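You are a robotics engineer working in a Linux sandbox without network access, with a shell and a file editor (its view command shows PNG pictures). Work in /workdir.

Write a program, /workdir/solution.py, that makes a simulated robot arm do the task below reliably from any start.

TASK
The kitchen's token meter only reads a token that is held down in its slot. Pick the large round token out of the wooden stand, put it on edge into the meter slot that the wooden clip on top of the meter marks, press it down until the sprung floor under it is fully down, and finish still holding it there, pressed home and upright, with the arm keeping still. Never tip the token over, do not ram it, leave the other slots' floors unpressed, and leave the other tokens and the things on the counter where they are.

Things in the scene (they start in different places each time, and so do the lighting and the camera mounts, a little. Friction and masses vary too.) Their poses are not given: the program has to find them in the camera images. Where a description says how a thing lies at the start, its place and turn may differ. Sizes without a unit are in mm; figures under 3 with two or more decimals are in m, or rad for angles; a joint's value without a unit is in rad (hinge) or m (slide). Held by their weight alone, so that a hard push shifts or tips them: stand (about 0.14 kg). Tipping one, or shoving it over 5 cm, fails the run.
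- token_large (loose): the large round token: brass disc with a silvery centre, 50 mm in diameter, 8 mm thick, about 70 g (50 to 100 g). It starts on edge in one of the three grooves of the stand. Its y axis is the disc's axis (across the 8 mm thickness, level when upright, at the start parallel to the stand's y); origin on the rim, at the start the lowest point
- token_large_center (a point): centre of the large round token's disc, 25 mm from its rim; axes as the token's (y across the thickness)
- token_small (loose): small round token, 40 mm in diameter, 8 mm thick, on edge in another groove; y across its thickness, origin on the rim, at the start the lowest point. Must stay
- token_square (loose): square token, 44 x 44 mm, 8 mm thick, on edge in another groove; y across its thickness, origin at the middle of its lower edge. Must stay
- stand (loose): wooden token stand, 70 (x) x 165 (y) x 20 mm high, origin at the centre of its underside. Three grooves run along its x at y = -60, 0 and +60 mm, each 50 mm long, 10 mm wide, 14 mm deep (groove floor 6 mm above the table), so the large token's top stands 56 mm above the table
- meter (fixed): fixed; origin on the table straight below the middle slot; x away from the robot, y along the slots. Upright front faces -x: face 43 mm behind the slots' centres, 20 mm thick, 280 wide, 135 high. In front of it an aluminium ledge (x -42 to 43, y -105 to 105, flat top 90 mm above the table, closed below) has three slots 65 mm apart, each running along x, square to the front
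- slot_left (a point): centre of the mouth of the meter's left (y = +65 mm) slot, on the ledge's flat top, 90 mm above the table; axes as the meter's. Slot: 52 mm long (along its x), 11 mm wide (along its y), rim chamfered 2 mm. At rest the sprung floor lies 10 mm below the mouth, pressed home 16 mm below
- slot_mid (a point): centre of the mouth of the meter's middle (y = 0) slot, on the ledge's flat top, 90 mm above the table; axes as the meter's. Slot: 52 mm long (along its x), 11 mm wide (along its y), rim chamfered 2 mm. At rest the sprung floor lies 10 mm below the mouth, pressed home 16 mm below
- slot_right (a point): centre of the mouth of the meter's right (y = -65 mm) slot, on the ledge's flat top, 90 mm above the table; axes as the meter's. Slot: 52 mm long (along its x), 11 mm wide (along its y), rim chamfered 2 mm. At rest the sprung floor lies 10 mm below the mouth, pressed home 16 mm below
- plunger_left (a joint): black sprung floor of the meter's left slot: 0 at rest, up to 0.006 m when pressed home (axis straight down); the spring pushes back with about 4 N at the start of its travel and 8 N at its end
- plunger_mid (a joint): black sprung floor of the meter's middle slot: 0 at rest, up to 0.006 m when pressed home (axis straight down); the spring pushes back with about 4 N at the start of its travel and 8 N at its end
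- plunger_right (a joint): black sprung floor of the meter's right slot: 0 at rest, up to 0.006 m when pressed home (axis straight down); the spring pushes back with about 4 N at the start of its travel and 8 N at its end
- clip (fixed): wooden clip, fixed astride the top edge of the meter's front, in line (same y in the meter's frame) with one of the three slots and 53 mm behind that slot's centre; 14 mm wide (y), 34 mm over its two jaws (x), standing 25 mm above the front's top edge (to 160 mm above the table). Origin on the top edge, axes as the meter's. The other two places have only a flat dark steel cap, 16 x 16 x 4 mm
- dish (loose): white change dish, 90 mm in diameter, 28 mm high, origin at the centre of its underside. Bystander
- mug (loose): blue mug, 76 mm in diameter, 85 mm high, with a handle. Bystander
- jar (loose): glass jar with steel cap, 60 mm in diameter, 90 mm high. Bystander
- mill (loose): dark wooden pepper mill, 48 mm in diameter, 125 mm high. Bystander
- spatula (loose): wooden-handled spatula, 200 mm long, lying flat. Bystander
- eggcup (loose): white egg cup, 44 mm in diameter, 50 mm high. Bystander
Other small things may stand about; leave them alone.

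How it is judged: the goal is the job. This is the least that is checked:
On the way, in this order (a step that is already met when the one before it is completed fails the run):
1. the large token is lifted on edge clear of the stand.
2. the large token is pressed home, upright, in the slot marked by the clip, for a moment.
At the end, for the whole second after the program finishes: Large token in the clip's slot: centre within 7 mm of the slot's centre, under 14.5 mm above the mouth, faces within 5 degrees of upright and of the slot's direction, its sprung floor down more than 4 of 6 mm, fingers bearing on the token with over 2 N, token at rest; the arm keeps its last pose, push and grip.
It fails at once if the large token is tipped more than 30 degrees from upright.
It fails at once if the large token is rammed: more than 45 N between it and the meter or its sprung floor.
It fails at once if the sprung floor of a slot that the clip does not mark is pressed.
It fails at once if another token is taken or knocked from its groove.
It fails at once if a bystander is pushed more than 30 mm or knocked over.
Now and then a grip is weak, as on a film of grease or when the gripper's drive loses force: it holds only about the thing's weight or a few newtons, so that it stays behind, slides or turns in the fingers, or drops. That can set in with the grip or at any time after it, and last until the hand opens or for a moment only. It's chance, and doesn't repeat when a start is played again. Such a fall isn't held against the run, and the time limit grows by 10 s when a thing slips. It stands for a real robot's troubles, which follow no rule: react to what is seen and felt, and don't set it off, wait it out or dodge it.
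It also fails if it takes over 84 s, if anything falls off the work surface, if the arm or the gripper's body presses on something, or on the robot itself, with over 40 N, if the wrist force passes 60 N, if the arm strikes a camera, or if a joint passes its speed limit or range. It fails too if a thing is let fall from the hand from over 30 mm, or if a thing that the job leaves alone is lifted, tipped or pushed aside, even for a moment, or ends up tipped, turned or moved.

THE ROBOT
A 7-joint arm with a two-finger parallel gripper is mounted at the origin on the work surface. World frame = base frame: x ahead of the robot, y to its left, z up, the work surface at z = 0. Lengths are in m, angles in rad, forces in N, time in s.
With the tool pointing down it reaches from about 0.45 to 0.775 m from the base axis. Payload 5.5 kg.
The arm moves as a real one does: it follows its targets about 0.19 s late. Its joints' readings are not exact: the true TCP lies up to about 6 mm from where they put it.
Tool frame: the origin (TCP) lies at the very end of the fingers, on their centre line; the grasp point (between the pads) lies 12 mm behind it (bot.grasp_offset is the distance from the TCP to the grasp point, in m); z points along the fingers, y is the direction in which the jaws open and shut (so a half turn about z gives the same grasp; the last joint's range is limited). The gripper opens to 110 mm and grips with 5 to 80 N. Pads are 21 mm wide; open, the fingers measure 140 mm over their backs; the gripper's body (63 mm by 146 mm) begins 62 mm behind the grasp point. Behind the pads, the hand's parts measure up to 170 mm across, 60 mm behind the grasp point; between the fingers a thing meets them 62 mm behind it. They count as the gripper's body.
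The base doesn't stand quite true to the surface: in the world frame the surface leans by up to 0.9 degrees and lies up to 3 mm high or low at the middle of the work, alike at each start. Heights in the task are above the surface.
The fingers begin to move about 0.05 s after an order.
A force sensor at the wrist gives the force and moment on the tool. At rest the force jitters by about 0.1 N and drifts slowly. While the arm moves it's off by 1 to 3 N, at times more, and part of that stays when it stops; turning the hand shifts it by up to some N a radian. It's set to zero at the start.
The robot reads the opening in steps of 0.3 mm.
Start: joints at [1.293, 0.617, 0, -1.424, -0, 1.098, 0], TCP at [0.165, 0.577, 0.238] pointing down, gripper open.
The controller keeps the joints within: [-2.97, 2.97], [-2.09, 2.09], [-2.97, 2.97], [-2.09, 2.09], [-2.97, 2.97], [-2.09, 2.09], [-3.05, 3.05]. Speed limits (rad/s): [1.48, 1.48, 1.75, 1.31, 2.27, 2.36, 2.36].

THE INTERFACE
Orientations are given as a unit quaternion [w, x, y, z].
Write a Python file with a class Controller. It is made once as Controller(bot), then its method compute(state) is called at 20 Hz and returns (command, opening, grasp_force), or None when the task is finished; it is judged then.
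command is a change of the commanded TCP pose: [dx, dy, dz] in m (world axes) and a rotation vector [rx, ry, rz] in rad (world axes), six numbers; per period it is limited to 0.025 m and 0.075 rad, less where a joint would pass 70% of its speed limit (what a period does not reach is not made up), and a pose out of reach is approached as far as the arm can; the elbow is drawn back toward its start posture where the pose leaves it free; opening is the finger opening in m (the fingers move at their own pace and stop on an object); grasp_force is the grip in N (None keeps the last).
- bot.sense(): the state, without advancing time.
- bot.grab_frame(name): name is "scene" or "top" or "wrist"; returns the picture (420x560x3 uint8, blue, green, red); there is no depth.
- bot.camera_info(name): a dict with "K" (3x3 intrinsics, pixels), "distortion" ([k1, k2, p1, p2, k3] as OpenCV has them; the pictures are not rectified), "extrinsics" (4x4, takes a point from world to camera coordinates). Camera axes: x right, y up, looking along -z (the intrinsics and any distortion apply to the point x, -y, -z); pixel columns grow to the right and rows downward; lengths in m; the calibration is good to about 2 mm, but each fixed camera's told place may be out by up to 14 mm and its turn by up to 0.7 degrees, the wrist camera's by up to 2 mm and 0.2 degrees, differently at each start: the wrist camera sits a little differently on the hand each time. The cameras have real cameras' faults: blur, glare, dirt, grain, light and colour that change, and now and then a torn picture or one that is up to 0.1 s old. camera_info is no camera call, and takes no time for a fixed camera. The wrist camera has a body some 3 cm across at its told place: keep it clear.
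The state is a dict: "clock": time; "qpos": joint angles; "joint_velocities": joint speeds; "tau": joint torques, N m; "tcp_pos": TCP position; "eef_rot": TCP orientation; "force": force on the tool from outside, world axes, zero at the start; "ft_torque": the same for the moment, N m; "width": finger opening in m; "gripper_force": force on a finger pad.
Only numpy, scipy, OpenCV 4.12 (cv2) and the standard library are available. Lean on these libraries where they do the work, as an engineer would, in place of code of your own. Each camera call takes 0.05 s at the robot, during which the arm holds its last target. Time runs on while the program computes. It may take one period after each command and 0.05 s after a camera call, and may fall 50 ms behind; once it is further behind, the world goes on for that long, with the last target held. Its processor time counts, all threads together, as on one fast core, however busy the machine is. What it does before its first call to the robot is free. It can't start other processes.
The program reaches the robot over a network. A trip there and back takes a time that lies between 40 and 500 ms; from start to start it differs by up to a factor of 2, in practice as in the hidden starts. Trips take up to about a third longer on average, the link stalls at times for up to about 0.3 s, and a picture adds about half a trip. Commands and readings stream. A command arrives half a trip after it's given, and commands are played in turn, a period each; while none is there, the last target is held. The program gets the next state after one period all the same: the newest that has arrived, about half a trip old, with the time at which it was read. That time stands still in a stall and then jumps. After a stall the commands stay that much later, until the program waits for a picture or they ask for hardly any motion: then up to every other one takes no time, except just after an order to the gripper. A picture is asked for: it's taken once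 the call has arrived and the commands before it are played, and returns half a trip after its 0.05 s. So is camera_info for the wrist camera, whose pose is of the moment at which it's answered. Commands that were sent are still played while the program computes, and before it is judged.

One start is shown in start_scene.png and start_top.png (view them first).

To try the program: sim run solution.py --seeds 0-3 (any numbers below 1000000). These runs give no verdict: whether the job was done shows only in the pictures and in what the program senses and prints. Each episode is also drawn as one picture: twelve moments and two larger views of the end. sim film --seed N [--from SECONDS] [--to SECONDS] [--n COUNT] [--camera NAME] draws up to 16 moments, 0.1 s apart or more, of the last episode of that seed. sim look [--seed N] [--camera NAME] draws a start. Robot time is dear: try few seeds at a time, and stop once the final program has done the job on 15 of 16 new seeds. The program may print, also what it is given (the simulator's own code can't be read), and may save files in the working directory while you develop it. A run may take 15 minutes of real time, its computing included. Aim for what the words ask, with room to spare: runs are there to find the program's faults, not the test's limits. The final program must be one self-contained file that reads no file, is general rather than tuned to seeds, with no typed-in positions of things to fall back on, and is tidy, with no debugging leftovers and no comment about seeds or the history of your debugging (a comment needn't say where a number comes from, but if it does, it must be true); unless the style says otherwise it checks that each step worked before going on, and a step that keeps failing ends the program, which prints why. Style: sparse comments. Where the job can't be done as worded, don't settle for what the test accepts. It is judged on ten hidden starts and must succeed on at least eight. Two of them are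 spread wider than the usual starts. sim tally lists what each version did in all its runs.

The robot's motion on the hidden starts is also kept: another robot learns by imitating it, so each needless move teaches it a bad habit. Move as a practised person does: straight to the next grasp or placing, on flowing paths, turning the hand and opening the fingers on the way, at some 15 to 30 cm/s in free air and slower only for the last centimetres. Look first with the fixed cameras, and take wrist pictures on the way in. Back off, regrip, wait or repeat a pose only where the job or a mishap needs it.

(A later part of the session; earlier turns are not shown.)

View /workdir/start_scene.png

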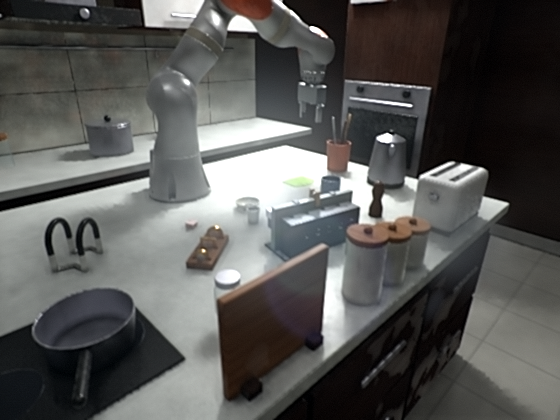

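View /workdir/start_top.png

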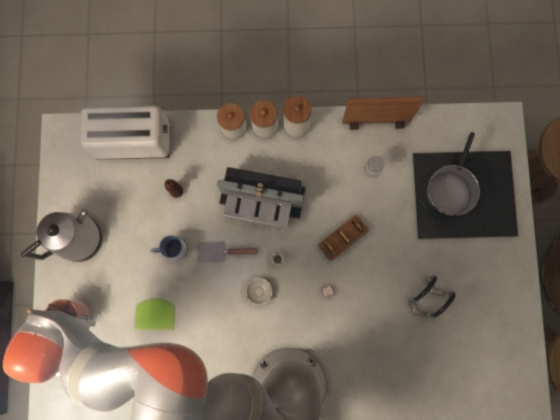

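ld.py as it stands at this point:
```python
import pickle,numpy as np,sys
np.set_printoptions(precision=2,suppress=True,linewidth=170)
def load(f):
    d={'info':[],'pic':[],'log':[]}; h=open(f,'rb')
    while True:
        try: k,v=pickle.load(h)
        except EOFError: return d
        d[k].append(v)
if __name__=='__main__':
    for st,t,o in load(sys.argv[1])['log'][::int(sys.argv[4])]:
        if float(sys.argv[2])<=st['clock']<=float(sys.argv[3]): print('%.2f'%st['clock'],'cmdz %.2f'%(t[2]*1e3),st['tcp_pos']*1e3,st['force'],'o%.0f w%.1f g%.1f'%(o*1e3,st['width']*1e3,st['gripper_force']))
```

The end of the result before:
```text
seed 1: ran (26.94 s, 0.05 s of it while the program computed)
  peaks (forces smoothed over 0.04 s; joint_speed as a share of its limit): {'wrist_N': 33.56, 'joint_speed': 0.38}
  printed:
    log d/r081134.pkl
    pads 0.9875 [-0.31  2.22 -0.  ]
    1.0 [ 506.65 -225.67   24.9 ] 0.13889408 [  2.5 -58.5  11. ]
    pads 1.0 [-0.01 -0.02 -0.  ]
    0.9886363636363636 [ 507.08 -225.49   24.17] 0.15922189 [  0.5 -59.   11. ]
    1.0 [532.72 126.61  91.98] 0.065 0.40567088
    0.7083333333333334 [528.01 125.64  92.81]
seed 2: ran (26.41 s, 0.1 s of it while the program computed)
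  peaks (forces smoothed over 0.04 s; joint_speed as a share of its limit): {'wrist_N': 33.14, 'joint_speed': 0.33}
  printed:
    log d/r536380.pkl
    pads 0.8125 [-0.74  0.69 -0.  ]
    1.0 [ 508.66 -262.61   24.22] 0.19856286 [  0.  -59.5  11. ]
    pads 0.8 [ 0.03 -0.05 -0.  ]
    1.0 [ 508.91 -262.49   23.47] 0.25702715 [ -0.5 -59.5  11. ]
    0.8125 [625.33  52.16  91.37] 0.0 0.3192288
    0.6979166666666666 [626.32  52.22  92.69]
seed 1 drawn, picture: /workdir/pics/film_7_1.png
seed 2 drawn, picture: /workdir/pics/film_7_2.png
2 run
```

```bash
cd /workdir; python3 ld.py d/r081134.pkl 9.5 30 2;python3 ld.py d/r536380.pkl 18 30 3; python3 -c "
from ld import *; import cv2
cv2.imwrite('m0.png',np.vstack([np.hstack([cv2.resize(p[1][40:380,130:480],None,fx=2,fy=2) for p in load(f)['pic'][3:]]) for f in('d/r081134.pkl','d/r536380.pkl')]))"
```

View /workdir/m0.png

```text
9.55 cmdz 34.17 [ 527.81 -280.6    46.36] [-1.18  0.47 -0.01] o0 w36.0 g0.0
9.64 cmdz 34.17 [ 527.83 -280.64   40.47] [-1.91 -0.53 -0.8 ] o0 w36.0 g0.0
9.74 cmdz 34.17 [ 527.84 -280.65   36.71] [-1.3  -0.28  0.04] o0 w36.0 g0.0
9.85 cmdz 34.17 [ 527.87 -280.67   34.99] [-1.71 -0.3   0.11] o0 w36.0 g0.0
9.95 cmdz 34.17 [ 527.89 -280.68   34.45] [-1.81 -0.22 -0.15] o0 w35.4 g0.0
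10.07 cmdz 34.17 [ 527.91 -280.69   34.24] [-1.6  -0.17  0.52] o0 w7.9 g20.0
10.18 cmdz 34.17 [ 527.92 -280.7    34.21] [-1.98 -0.07  1.38] o0 w7.9 g20.0
10.28 cmdz 34.17 [ 527.92 -280.7    34.21] [-1.98 -0.11  1.46] o0 w7.9 g20.0
10.36 cmdz 34.58 [ 527.92 -280.7    34.2 ] [-2.08 -0.06  1.5 ] o0 w7.9 g20.0
10.46 cmdz 37.04 [ 527.93 -280.7    34.2 ] [-2.06 -0.04  1.49] o0 w7.9 g20.0
10.57 cmdz 43.45 [ 527.92 -280.7    34.2 ] [-2.03 -0.08  1.46] o0 w7.9 g20.0
10.67 cmdz 55.57 [ 527.92 -280.7    34.2 ] [-2.03 -0.05  1.56] o0 w7.9 g20.0
10.78 cmdz 73.80 [ 527.92 -280.7    34.2 ] [-1.98 -0.13  1.35] o0 w7.9 g20.0
10.88 cmdz 96.62 [ 527.92 -280.7    34.2 ] [-2.   -0.07  1.37] o0 w7.9 g20.0
10.94 cmdz 121.23 [ 527.92 -280.7    34.2 ] [-2.   -0.09  1.48] o0 w7.9 g20.0
11.04 cmdz 143.21 [ 527.9  -280.69   34.24] [-1.89 -0.32  0.16] o0 w7.9 g20.0
11.15 cmdz 157.80 [ 527.87 -280.66   34.92] [-1.4  -0.31 -1.39] o0 w7.9 g20.0
11.25 cmdz 163.73 [ 527.83 -280.63   37.55] [-1.12 -0.03 -1.2 ] o0 w7.9 g20.0
11.37 cmdz 164.47 [ 527.81 -280.62   45.28] [-1.03  0.29 -1.22] o0 w7.9 g20.0
11.45 cmdz 164.17 [ 527.84 -280.64   55.05] [-1.39 -0.92 -2.71] o0 w7.9 g20.0
11.55 cmdz 163.89 [ 527.95 -280.73   71.75] [-2.06 -1.29 -0.57] o0 w7.9 g20.0
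11.68 cmdz 163.61 [ 528.26 -280.66  100.33] [-2.91 -1.6  -1.3 ] o0 w7.9 g20.0
11.78 cmdz 163.34 [ 528.67 -279.55  122.94] [-0.39 -0.46 -0.38] o0 w7.9 g20.0
11.86 cmdz 163.07 [ 529.53 -276.22  137.86] [-3.1  -1.46  2.12] o0 w7.9 g20.0
11.96 cmdz 162.81 [ 531.94 -266.19  152.3 ] [-0.75 -2.66  1.8 ] o0 w7.9 g20.0
12.08 cmdz 162.55 [ 536.85 -244.37  160.93] [-0.54 -0.72 -2.12] o0 w7.9 g20.0
12.18 cmdz 162.29 [ 540.94 -224.16  163.02] [-2.25 -0.07  0.34] o0 w7.9 g20.0
12.28 cmdz 162.04 [ 545.08 -200.43  163.67] [-1.22  0.66 -1.18] o0 w7.9 g20.0
12.36 cmdz 161.79 [ 547.98 -180.09  163.72] [-0.97 -0.64 -0.86] o0 w7.9 g20.0
12.44 cmdz 161.53 [ 550.3  -159.51  163.61] [-0.79 -1.02 -0.5 ] o0 w7.9 g20.0
12.54 cmdz 161.28 [ 552.23 -134.66  163.38] [-2.22 -0.14  0.75] o0 w7.9 g20.0
12.68 cmdz 161.02 [ 553.29 -101.39  163.05] [-1.71  0.22  1.64] o0 w7.9 g20.0
12.73 cmdz 160.76 [553.19 -86.83 162.89] [-1.87 -1.57  0.95] o0 w7.9 g20.0
12.81 cmdz 160.49 [552.54 -68.11 162.7 ] [-1.45  0.03 -0.63] o0 w7.9 g20.0
12.91 cmdz 160.25 [550.76 -43.2  162.44] [ 0.19 -0.12 -0.1 ] o0 w7.9 g20.0
13.06 cmdz 160.09 [546.1   -6.04 162.06] [-1.96  0.42 -0.58] o0 w7.9 g20.0
13.16 cmdz 160.01 [541.62  18.52 161.81] [-2.28  0.72  0.09] o0 w7.9 g20.0
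13.26 cmdz 160.00 [536.02  42.85 161.56] [-0.18  1.08 -1.56] o0 w7.9 g20.0
13.35 cmdz 160.00 [529.89  64.9  161.32] [-0.37 -0.58 -1.64] o0 w7.9 g20.0
13.45 cmdz 160.00 [522.12  88.62 161.06] [-2.44 -2.02 -0.2 ] o0 w7.9 g20.0
13.54 cmdz 160.00 [514.01 110.   160.83] [-2.45 -0.11 -0.33] o0 w7.9 g20.0
13.64 cmdz 160.00 [504.3  132.47 160.57] [-1.12  0.52 -1.76] o0 w7.9 g20.0
13.78 cmdz 160.00 [492.02 157.65 160.27] [-1.92  0.48 -0.17] o0 w7.9 g20.0
14.60 cmdz 159.61 [479.9  179.95 159.98] [-1.8  -0.08 -0.74] o0 w7.9 g20.0
14.70 cmdz 157.26 [479.9  179.95 159.98] [-1.7  -0.06 -0.71] o0 w7.9 g20.0
14.78 cmdz 151.65 [479.9  179.95 159.98] [-1.77 -0.11 -0.78] o0 w7.9 g20.0
14.88 cmdz 143.35 [479.9  179.96 159.98] [-1.76 -0.09 -0.75] o0 w7.9 g20.0
14.97 cmdz 135.12 [479.9  179.95 159.98] [-1.81 -0.06 -0.74] o0 w7.9 g20.0
15.07 cmdz 129.62 [479.89 179.95 159.98] [-1.81 -0.04 -0.69] o0 w7.9 g20.0
15.14 cmdz 127.35 [479.91 179.95 159.97] [-1.86 -0.15 -0.63] o0 w7.9 g20.0
15.24 cmdz 126.98 [480.23 180.01 159.72] [-2.07 -0.21 -0.67] o0 w7.9 g20.0
15.43 cmdz 126.98 [485.35 181.4  155.41] [-2.52 -1.16  1.04] o0 w7.9 g20.0
15.53 cmdz 126.98 [492.32 183.25 149.64] [-2.99  0.52  0.23] o0 w7.9 g20.0
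15.62 cmdz 126.98 [501.03 185.5  142.27] [-2.77 -0.01 -0.93] o0 w7.9 g20.0
15.72 cmdz 126.98 [508.4  187.41 135.93] [-1.48  0.48 -1.82] o0 w7.9 g20.0
15.82 cmdz 126.68 [514.04 188.87 131.08] [-1.36  0.   -2.25] o0 w7.9 g20.0
16.61 cmdz 126.08 [518.75 190.09 126.96] [-1.95 -0.25 -0.55] o0 w7.9 g20.0
16.70 cmdz 125.48 [518.75 190.09 126.96] [-2.03 -0.23 -0.55] o0 w7.9 g20.0
16.81 cmdz 124.88 [518.75 190.09 126.96] [-1.96 -0.18 -0.53] o0 w7.9 g20.0
16.91 cmdz 124.28 [518.75 190.09 126.96] [-1.96 -0.26 -0.63] o0 w7.9 g20.0
17.05 cmdz 123.68 [518.76 190.09 126.96] [-1.94 -0.26 -0.49] o0 w7.9 g20.0
17.15 cmdz 123.08 [518.76 190.09 126.81] [-1.8  -0.02 -0.53] o0 w7.9 g20.0
17.18 cmdz 122.48 [518.76 190.1  126.74] [-1.81  0.02 -0.59] o0 w7.9 g20.0
17.27 cmdz 121.88 [518.76 190.1  126.31] [-2.   -0.25 -0.6 ] o0 w7.9 g20.0
17.43 cmdz 121.28 [518.75 190.09 125.49] [-1.93 -0.28 -0.91] o0 w7.9 g20.0
17.52 cmdz 120.68 [518.75 190.09 124.94] [-1.56 -0.08 -0.75] o0 w7.9 g20.0
17.60 cmdz 120.08 [518.75 190.09 124.45] [-1.87 -0.06 -0.55] o0 w7.9 g20.0
17.70 cmdz 119.48 [518.75 190.09 123.85] [-1.66  0.28 -0.88] o0 w7.9 g20.0
17.80 cmdz 118.88 [518.75 190.09 123.25] [-1.84  0.11 -0.66] o0 w7.9 g20.0
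17.92 cmdz 118.28 [518.75 190.09 122.55] [-1.56  0.15 -0.54] o0 w7.9 g20.0
18.02 cmdz 117.68 [518.75 190.09 121.95] [-1.89  0.05 -0.64] o0 w7.9 g20.0
18.12 cmdz 117.08 [518.75 190.09 121.3 ] [-1.73 -0.16 -0.51] o0 w7.9 g20.0
18.23 cmdz 116.48 [518.75 190.09 120.7 ] [-1.88 -0.31 -0.3 ] o0 w7.9 g20.0
18.34 cmdz 115.88 [518.75 190.09 120.  ] [-1.55 -0.13 -0.46] o0 w7.9 g20.0
18.44 cmdz 115.28 [518.75 190.09 119.42] [-1.87 -0.02 -0.37] o0 w7.9 g20.0
18.52 cmdz 114.68 [518.75 190.09 119.  ] [-2.04 -0.07 -0.31] o0 w7.9 g20.0
18.62 cmdz 114.08 [518.75 190.09 118.47] [-1.89 -0.33 -0.75] o0 w7.9 g20.0
18.72 cmdz 113.48 [518.75 190.09 117.94] [-1.73 -0.44 -0.52] o0 w7.9 g20.0
18.82 cmdz 112.88 [518.75 190.09 117.35] [-1.75 -0.33 -0.72] o0 w7.9 g20.0
18.93 cmdz 112.28 [518.74 190.09 116.8 ] [-1.69 -0.23 -0.53] o0 w7.9 g20.0
19.04 cmdz 111.68 [518.75 190.09 116.3 ] [-1.87 -0.43 -0.67] o0 w7.9 g20.0
19.14 cmdz 111.08 [518.75 190.09 115.77] [-1.78 -0.59 -0.71] o0 w7.9 g20.0
19.19 cmdz 110.48 [518.75 190.09 115.49] [-1.89 -0.4  -0.61] o0 w7.9 g20.0
19.28 cmdz 109.88 [518.75 190.09 114.95] [-1.47 -0.23 -0.74] o0 w7.9 g20.0
19.40 cmdz 109.28 [518.75 190.09 114.25] [-1.38 -0.44 -0.74] o0 w7.9 g20.0
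19.50 cmdz 108.68 [518.75 190.09 113.65] [-1.72 -0.15 -0.47] o0 w7.9 g20.0
19.64 cmdz 108.08 [518.75 190.09 112.8 ] [-2.12 -0.46 -0.41] o0 w7.9 g20.0
19.74 cmdz 107.48 [518.75 190.09 112.21] [-1.99 -0.38 -0.58] o0 w7.9 g20.0
19.84 cmdz 106.88 [518.75 190.09 111.6 ] [-1.76 -0.43 -0.64] o0 w7.9 g20.0
19.94 cmdz 106.28 [518.75 190.09 111.01] [-1.84 -0.25 -0.68] o0 w7.9 g20.0
20.04 cmdz 105.68 [518.75 190.09 110.4 ] [-2.09 -0.05 -0.6 ] o0 w7.9 g20.0
20.14 cmdz 105.08 [518.75 190.09 109.8 ] [-1.92 -0.05 -0.6 ] o0 w7.9 g20.0
20.24 cmdz 104.48 [518.75 190.09 109.21] [-1.85  0.02 -0.67] o0 w7.9 g20.0
20.34 cmdz 103.88 [518.75 190.09 108.6 ] [-1.73 -0.11 -0.88] o0 w7.9 g20.0
20.44 cmdz 103.28 [518.74 190.09 108.  ] [-1.46  0.19 -1.05] o0 w7.9 g20.0
20.52 cmdz 102.68 [518.75 190.09 107.51] [-1.65  0.   -0.68] o0 w7.9 g20.0
20.62 cmdz 102.08 [518.74 190.09 106.9 ] [-1.87 -0.69 -0.64] o0 w7.9 g20.0
20.70 cmdz 101.48 [518.75 190.09 106.46] [-1.54 -0.32 -0.2 ] o0 w7.9 g20.0
20.80 cmdz 100.88 [518.75 190.09 105.85] [-1.87 -0.48 -0.61] o0 w7.9 g20.0
20.93 cmdz 100.28 [518.75 190.09 105.1 ] [-1.83 -0.45 -0.66] o0 w7.9 g20.0
21.02 cmdz 99.68 [518.75 190.09 104.51] [-1.64 -0.06 -0.6 ] o0 w7.9 g20.0
21.14 cmdz 99.28 [518.76 190.09 103.83] [-2.37 -0.43  2.93] o0 w7.9 g20.0
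21.24 cmdz 99.08 [518.78 190.1  103.3 ] [-2.55 -0.69  3.24] o0 w7.9 g20.0
21.34 cmdz 98.88 [518.78 190.1  102.71] [-2.64 -0.45  3.77] o0 w7.9 g20.0
21.43 cmdz 98.68 [518.78 190.1  102.17] [-2.66 -0.62  4.3 ] o0 w7.9 g20.0
21.53 cmdz 98.48 [518.79 190.09 101.57] [-3.07 -0.51  4.66] o0 w7.9 g20.0
21.58 cmdz 98.28 [518.79 190.09 101.28] [-2.87 -0.78  4.78] o0 w7.9 g20.0
21.61 cmdz 98.08 [518.79 190.09 101.13] [-3.02 -0.9   5.01] o0 w7.9 g20.0
21.71 cmdz 97.88 [518.79 190.09 100.54] [-3.07 -0.83  5.49] o0 w7.9 g20.0
21.93 cmdz 97.68 [518.8  190.08  99.37] [-3.01 -0.81  5.87] o0 w7.9 g20.0
22.02 cmdz 97.48 [518.8  190.08  99.12] [-3.25 -0.95  5.93] o0 w7.9 g20.0
22.12 cmdz 97.28 [518.8  190.08  98.88] [-3.04 -0.85  6.09] o0 w7.9 g20.0
22.24 cmdz 97.08 [518.81 190.08  98.62] [-3.   -0.98  6.4 ] o0 w7.9 g20.0
22.35 cmdz 96.88 [518.81 190.08  98.4 ] [-3.23 -1.2   6.73] o0 w7.9 g20.0
22.45 cmdz 96.68 [518.81 190.08  98.2 ] [-3.15 -1.13  6.71] o0 w7.9 g20.0
22.52 cmdz 96.48 [518.81 190.07  98.05] [-3.3  -1.22  7.  ] o0 w7.9 g20.0
22.62 cmdz 96.28 [518.81 190.08  97.86] [-3.41 -1.12  7.02] o0 w7.9 g20.0
22.73 cmdz 96.28 [518.84 190.09  97.72] [-4.41 -1.6  12.44] o0 w7.9 g20.0
22.83 cmdz 96.28 [518.86 190.09  97.63] [-5.45 -1.88 17.28] o0 w7.9 g20.0
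22.92 cmdz 96.28 [518.88 190.1   97.57] [-6.21 -2.17 20.52] o0 w7.9 g20.0
23.02 cmdz 96.28 [518.91 190.1   97.51] [-6.86 -2.36 23.38] o0 w7.9 g20.0
23.09 cmdz 96.28 [518.92 190.11  97.45] [-7.61 -2.59 26.4 ] o0 w7.9 g20.0
23.19 cmdz 96.28 [519.02 190.13  97.32] [-6.68 -2.89 29.61] o0 w7.9 g20.0
23.25 cmdz 96.28 [519.11 190.15  97.23] [-6.56 -2.93 30.67] o0 w7.9 g20.0
23.33 cmdz 96.28 [519.18 190.17  97.17] [-6.42 -2.83 31.52] o0 w7.9 g20.0
23.43 cmdz 96.28 [519.19 190.17  97.15] [-6.83 -3.   32.74] o0 w7.9 g20.0
23.57 cmdz 96.28 [519.19 190.16  97.14] [-6.82 -3.11 33.14] o0 w7.9 g20.0
23.70 cmdz 96.28 [519.19 190.17  97.14] [-6.93 -3.03 33.15] o0 w7.9 g20.0
23.80 cmdz 96.28 [519.2  190.17  97.14] [-6.92 -3.06 33.24] o0 w7.9 g20.0
23.84 cmdz 96.28 [519.19 190.17  97.13] [-6.92 -3.13 33.18] o0 w7.9 g20.0
23.94 cmdz 96.28 [519.2  190.17  97.13] [-6.76 -3.07 33.16] o0 w7.9 g20.0
24.04 cmdz 96.28 [519.2  190.17  97.14] [-6.89 -3.03 33.18] o0 w7.9 g20.0
24.14 cmdz 96.28 [519.2  190.17  97.14] [-6.89 -2.97 33.14] o0 w7.9 g20.0
24.32 cmdz 96.28 [519.2  190.17  97.14] [-6.88 -2.95 33.28] o0 w7.9 g20.0
24.44 cmdz 96.28 [519.2  190.17  97.14] [-6.86 -3.08 33.16] o0 w7.9 g20.0
24.54 cmdz 96.28 [519.2  190.17  97.14] [-6.85 -3.11 33.18] o0 w7.9 g20.0
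24.63 cmdz 96.28 [519.19 190.17  97.14] [-6.86 -3.05 33.24] o0 w7.9 g20.0
18.24 cmdz 116.47 [625.31  52.16 120.73] [-0.41 -0.15 -0.31] o0 w7.9 g20.0
18.39 cmdz 115.57 [625.31  52.16 119.83] [-0.81 -0.49 -0.66] o0 w7.9 g20.0
18.54 cmdz 114.67 [625.31  52.16 118.93] [-0.84 -0.11 -0.87] o0 w7.9 g20.0
18.68 cmdz 113.77 [625.31  52.16 118.08] [-0.56 -0.41 -0.52] o0 w7.9 g20.0
18.83 cmdz 112.87 [625.31  52.16 117.18] [-0.53 -0.2  -0.66] o0 w7.9 g20.0
18.89 cmdz 111.97 [625.31  52.16 116.83] [-0.68 -0.23 -0.82] o0 w7.9 g20.0
19.02 cmdz 111.07 [625.31  52.16 116.08] [-0.86 -0.17 -0.89] o0 w7.9 g20.0
19.26 cmdz 110.17 [625.31  52.16 114.64] [-0.97 -0.54 -0.57] o0 w7.9 g20.0
19.43 cmdz 109.27 [625.31  52.14 113.73] [-0.82 -0.4  -0.96] o0 w7.9 g20.0
19.58 cmdz 108.37 [625.31  52.15 112.94] [-1.02 -0.39 -0.72] o0 w7.9 g20.0
19.72 cmdz 107.47 [625.31  52.16 112.18] [-0.92 -0.76 -0.58] o0 w7.9 g20.0
19.85 cmdz 106.57 [625.31  52.16 111.38] [-1.04 -0.64 -0.67] o0 w7.9 g20.0
19.98 cmdz 105.67 [625.31  52.15 110.63] [-0.79 -0.48 -0.7 ] o0 w7.9 g20.0
20.19 cmdz 104.77 [625.31  52.15 109.33] [-0.81 -0.31 -0.66] o0 w7.9 g20.0
20.33 cmdz 103.87 [625.31  52.16 108.49] [-0.78 -0.65 -0.65] o0 w7.9 g20.0
20.46 cmdz 102.97 [625.31  52.16 107.73] [-0.89 -0.23 -0.47] o0 w7.9 g20.0
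20.63 cmdz 102.07 [625.31  52.16 106.69] [-0.86  0.   -0.64] o0 w7.9 g20.0
20.79 cmdz 101.17 [625.31  52.16 105.74] [-0.8  -0.06 -0.7 ] o0 w7.9 g20.0
20.87 cmdz 100.27 [625.31  52.16 105.29] [-0.97 -0.83 -0.66] o0 w7.9 g20.0
20.97 cmdz 99.57 [625.33  52.16 104.74] [-1.35 -0.57  3.21] o0 w7.9 g20.0
21.24 cmdz 99.27 [625.37  52.16 103.19] [-2.19 -0.13  4.01] o0 w7.9 g20.0
21.36 cmdz 98.97 [625.37  52.15 102.5 ] [-2.16 -0.44  4.66] o0 w7.9 g20.0
21.46 cmdz 98.67 [625.37  52.15 101.91] [-2.09 -0.77  4.82] o0 w7.9 g20.0
21.62 cmdz 98.37 [625.38  52.15 100.93] [-2.44 -0.59  5.54] o0 w7.9 g20.0
21.84 cmdz 98.07 [625.39  52.14  99.78] [-2.04 -1.18  6.15] o0 w7.9 g20.0
21.98 cmdz 97.77 [625.39  52.14  99.36] [-2.26 -1.28  6.56] o0 w7.9 g20.0
22.09 cmdz 97.47 [625.4   52.14  99.07] [-2.2  -1.32  6.73] o0 w7.9 g20.0
22.23 cmdz 97.17 [625.4   52.13  98.78] [-2.38 -1.02  6.98] o0 w7.9 g20.0
22.43 cmdz 97.17 [625.48  52.16  98.6 ] [-4.11 -1.02 14.62] o0 w7.9 g20.0
22.59 cmdz 97.17 [625.52  52.16  98.48] [-5.91 -1.28 20.46] o0 w7.9 g20.0
22.74 cmdz 97.17 [625.68  52.22  98.35] [-6.28 -0.75 26.73] o0 w7.9 g20.0
22.88 cmdz 97.17 [625.72  52.23  98.26] [-7.58 -0.91 30.9 ] o0 w7.9 g20.0
23.02 cmdz 97.17 [625.73  52.23  98.24] [-7.98 -0.8  32.21] o0 w7.9 g20.0
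23.18 cmdz 97.17 [625.74  52.23  98.24] [-8.04 -0.82 32.39] o0 w7.9 g20.0
23.32 cmdz 97.17 [625.74  52.23  98.24] [-8.07 -0.88 32.46] o0 w7.9 g20.0
23.48 cmdz 97.17 [625.73  52.22  98.24] [-8.16 -0.87 32.54] o0 w7.9 g20.0
23.63 cmdz 97.17 [625.74  52.22  98.24] [-8.13 -0.92 32.55] o0 w7.9 g20.0
23.77 cmdz 97.17 [625.73  52.23  98.23] [-8.13 -0.86 32.54] o0 w7.9 g20.0
23.94 cmdz 97.17 [625.73  52.22  98.24] [-8.13 -0.99 32.55] o0 w7.9 g20.0
24.08 cmdz 97.17 [625.73  52.22  98.24] [-8.09 -0.87 32.65] o0 w7.9 g20.0
24.22 cmdz 97.17 [625.74  52.23  98.24] [-8.12 -0.82 32.54] o0 w7.9 g20.0
```

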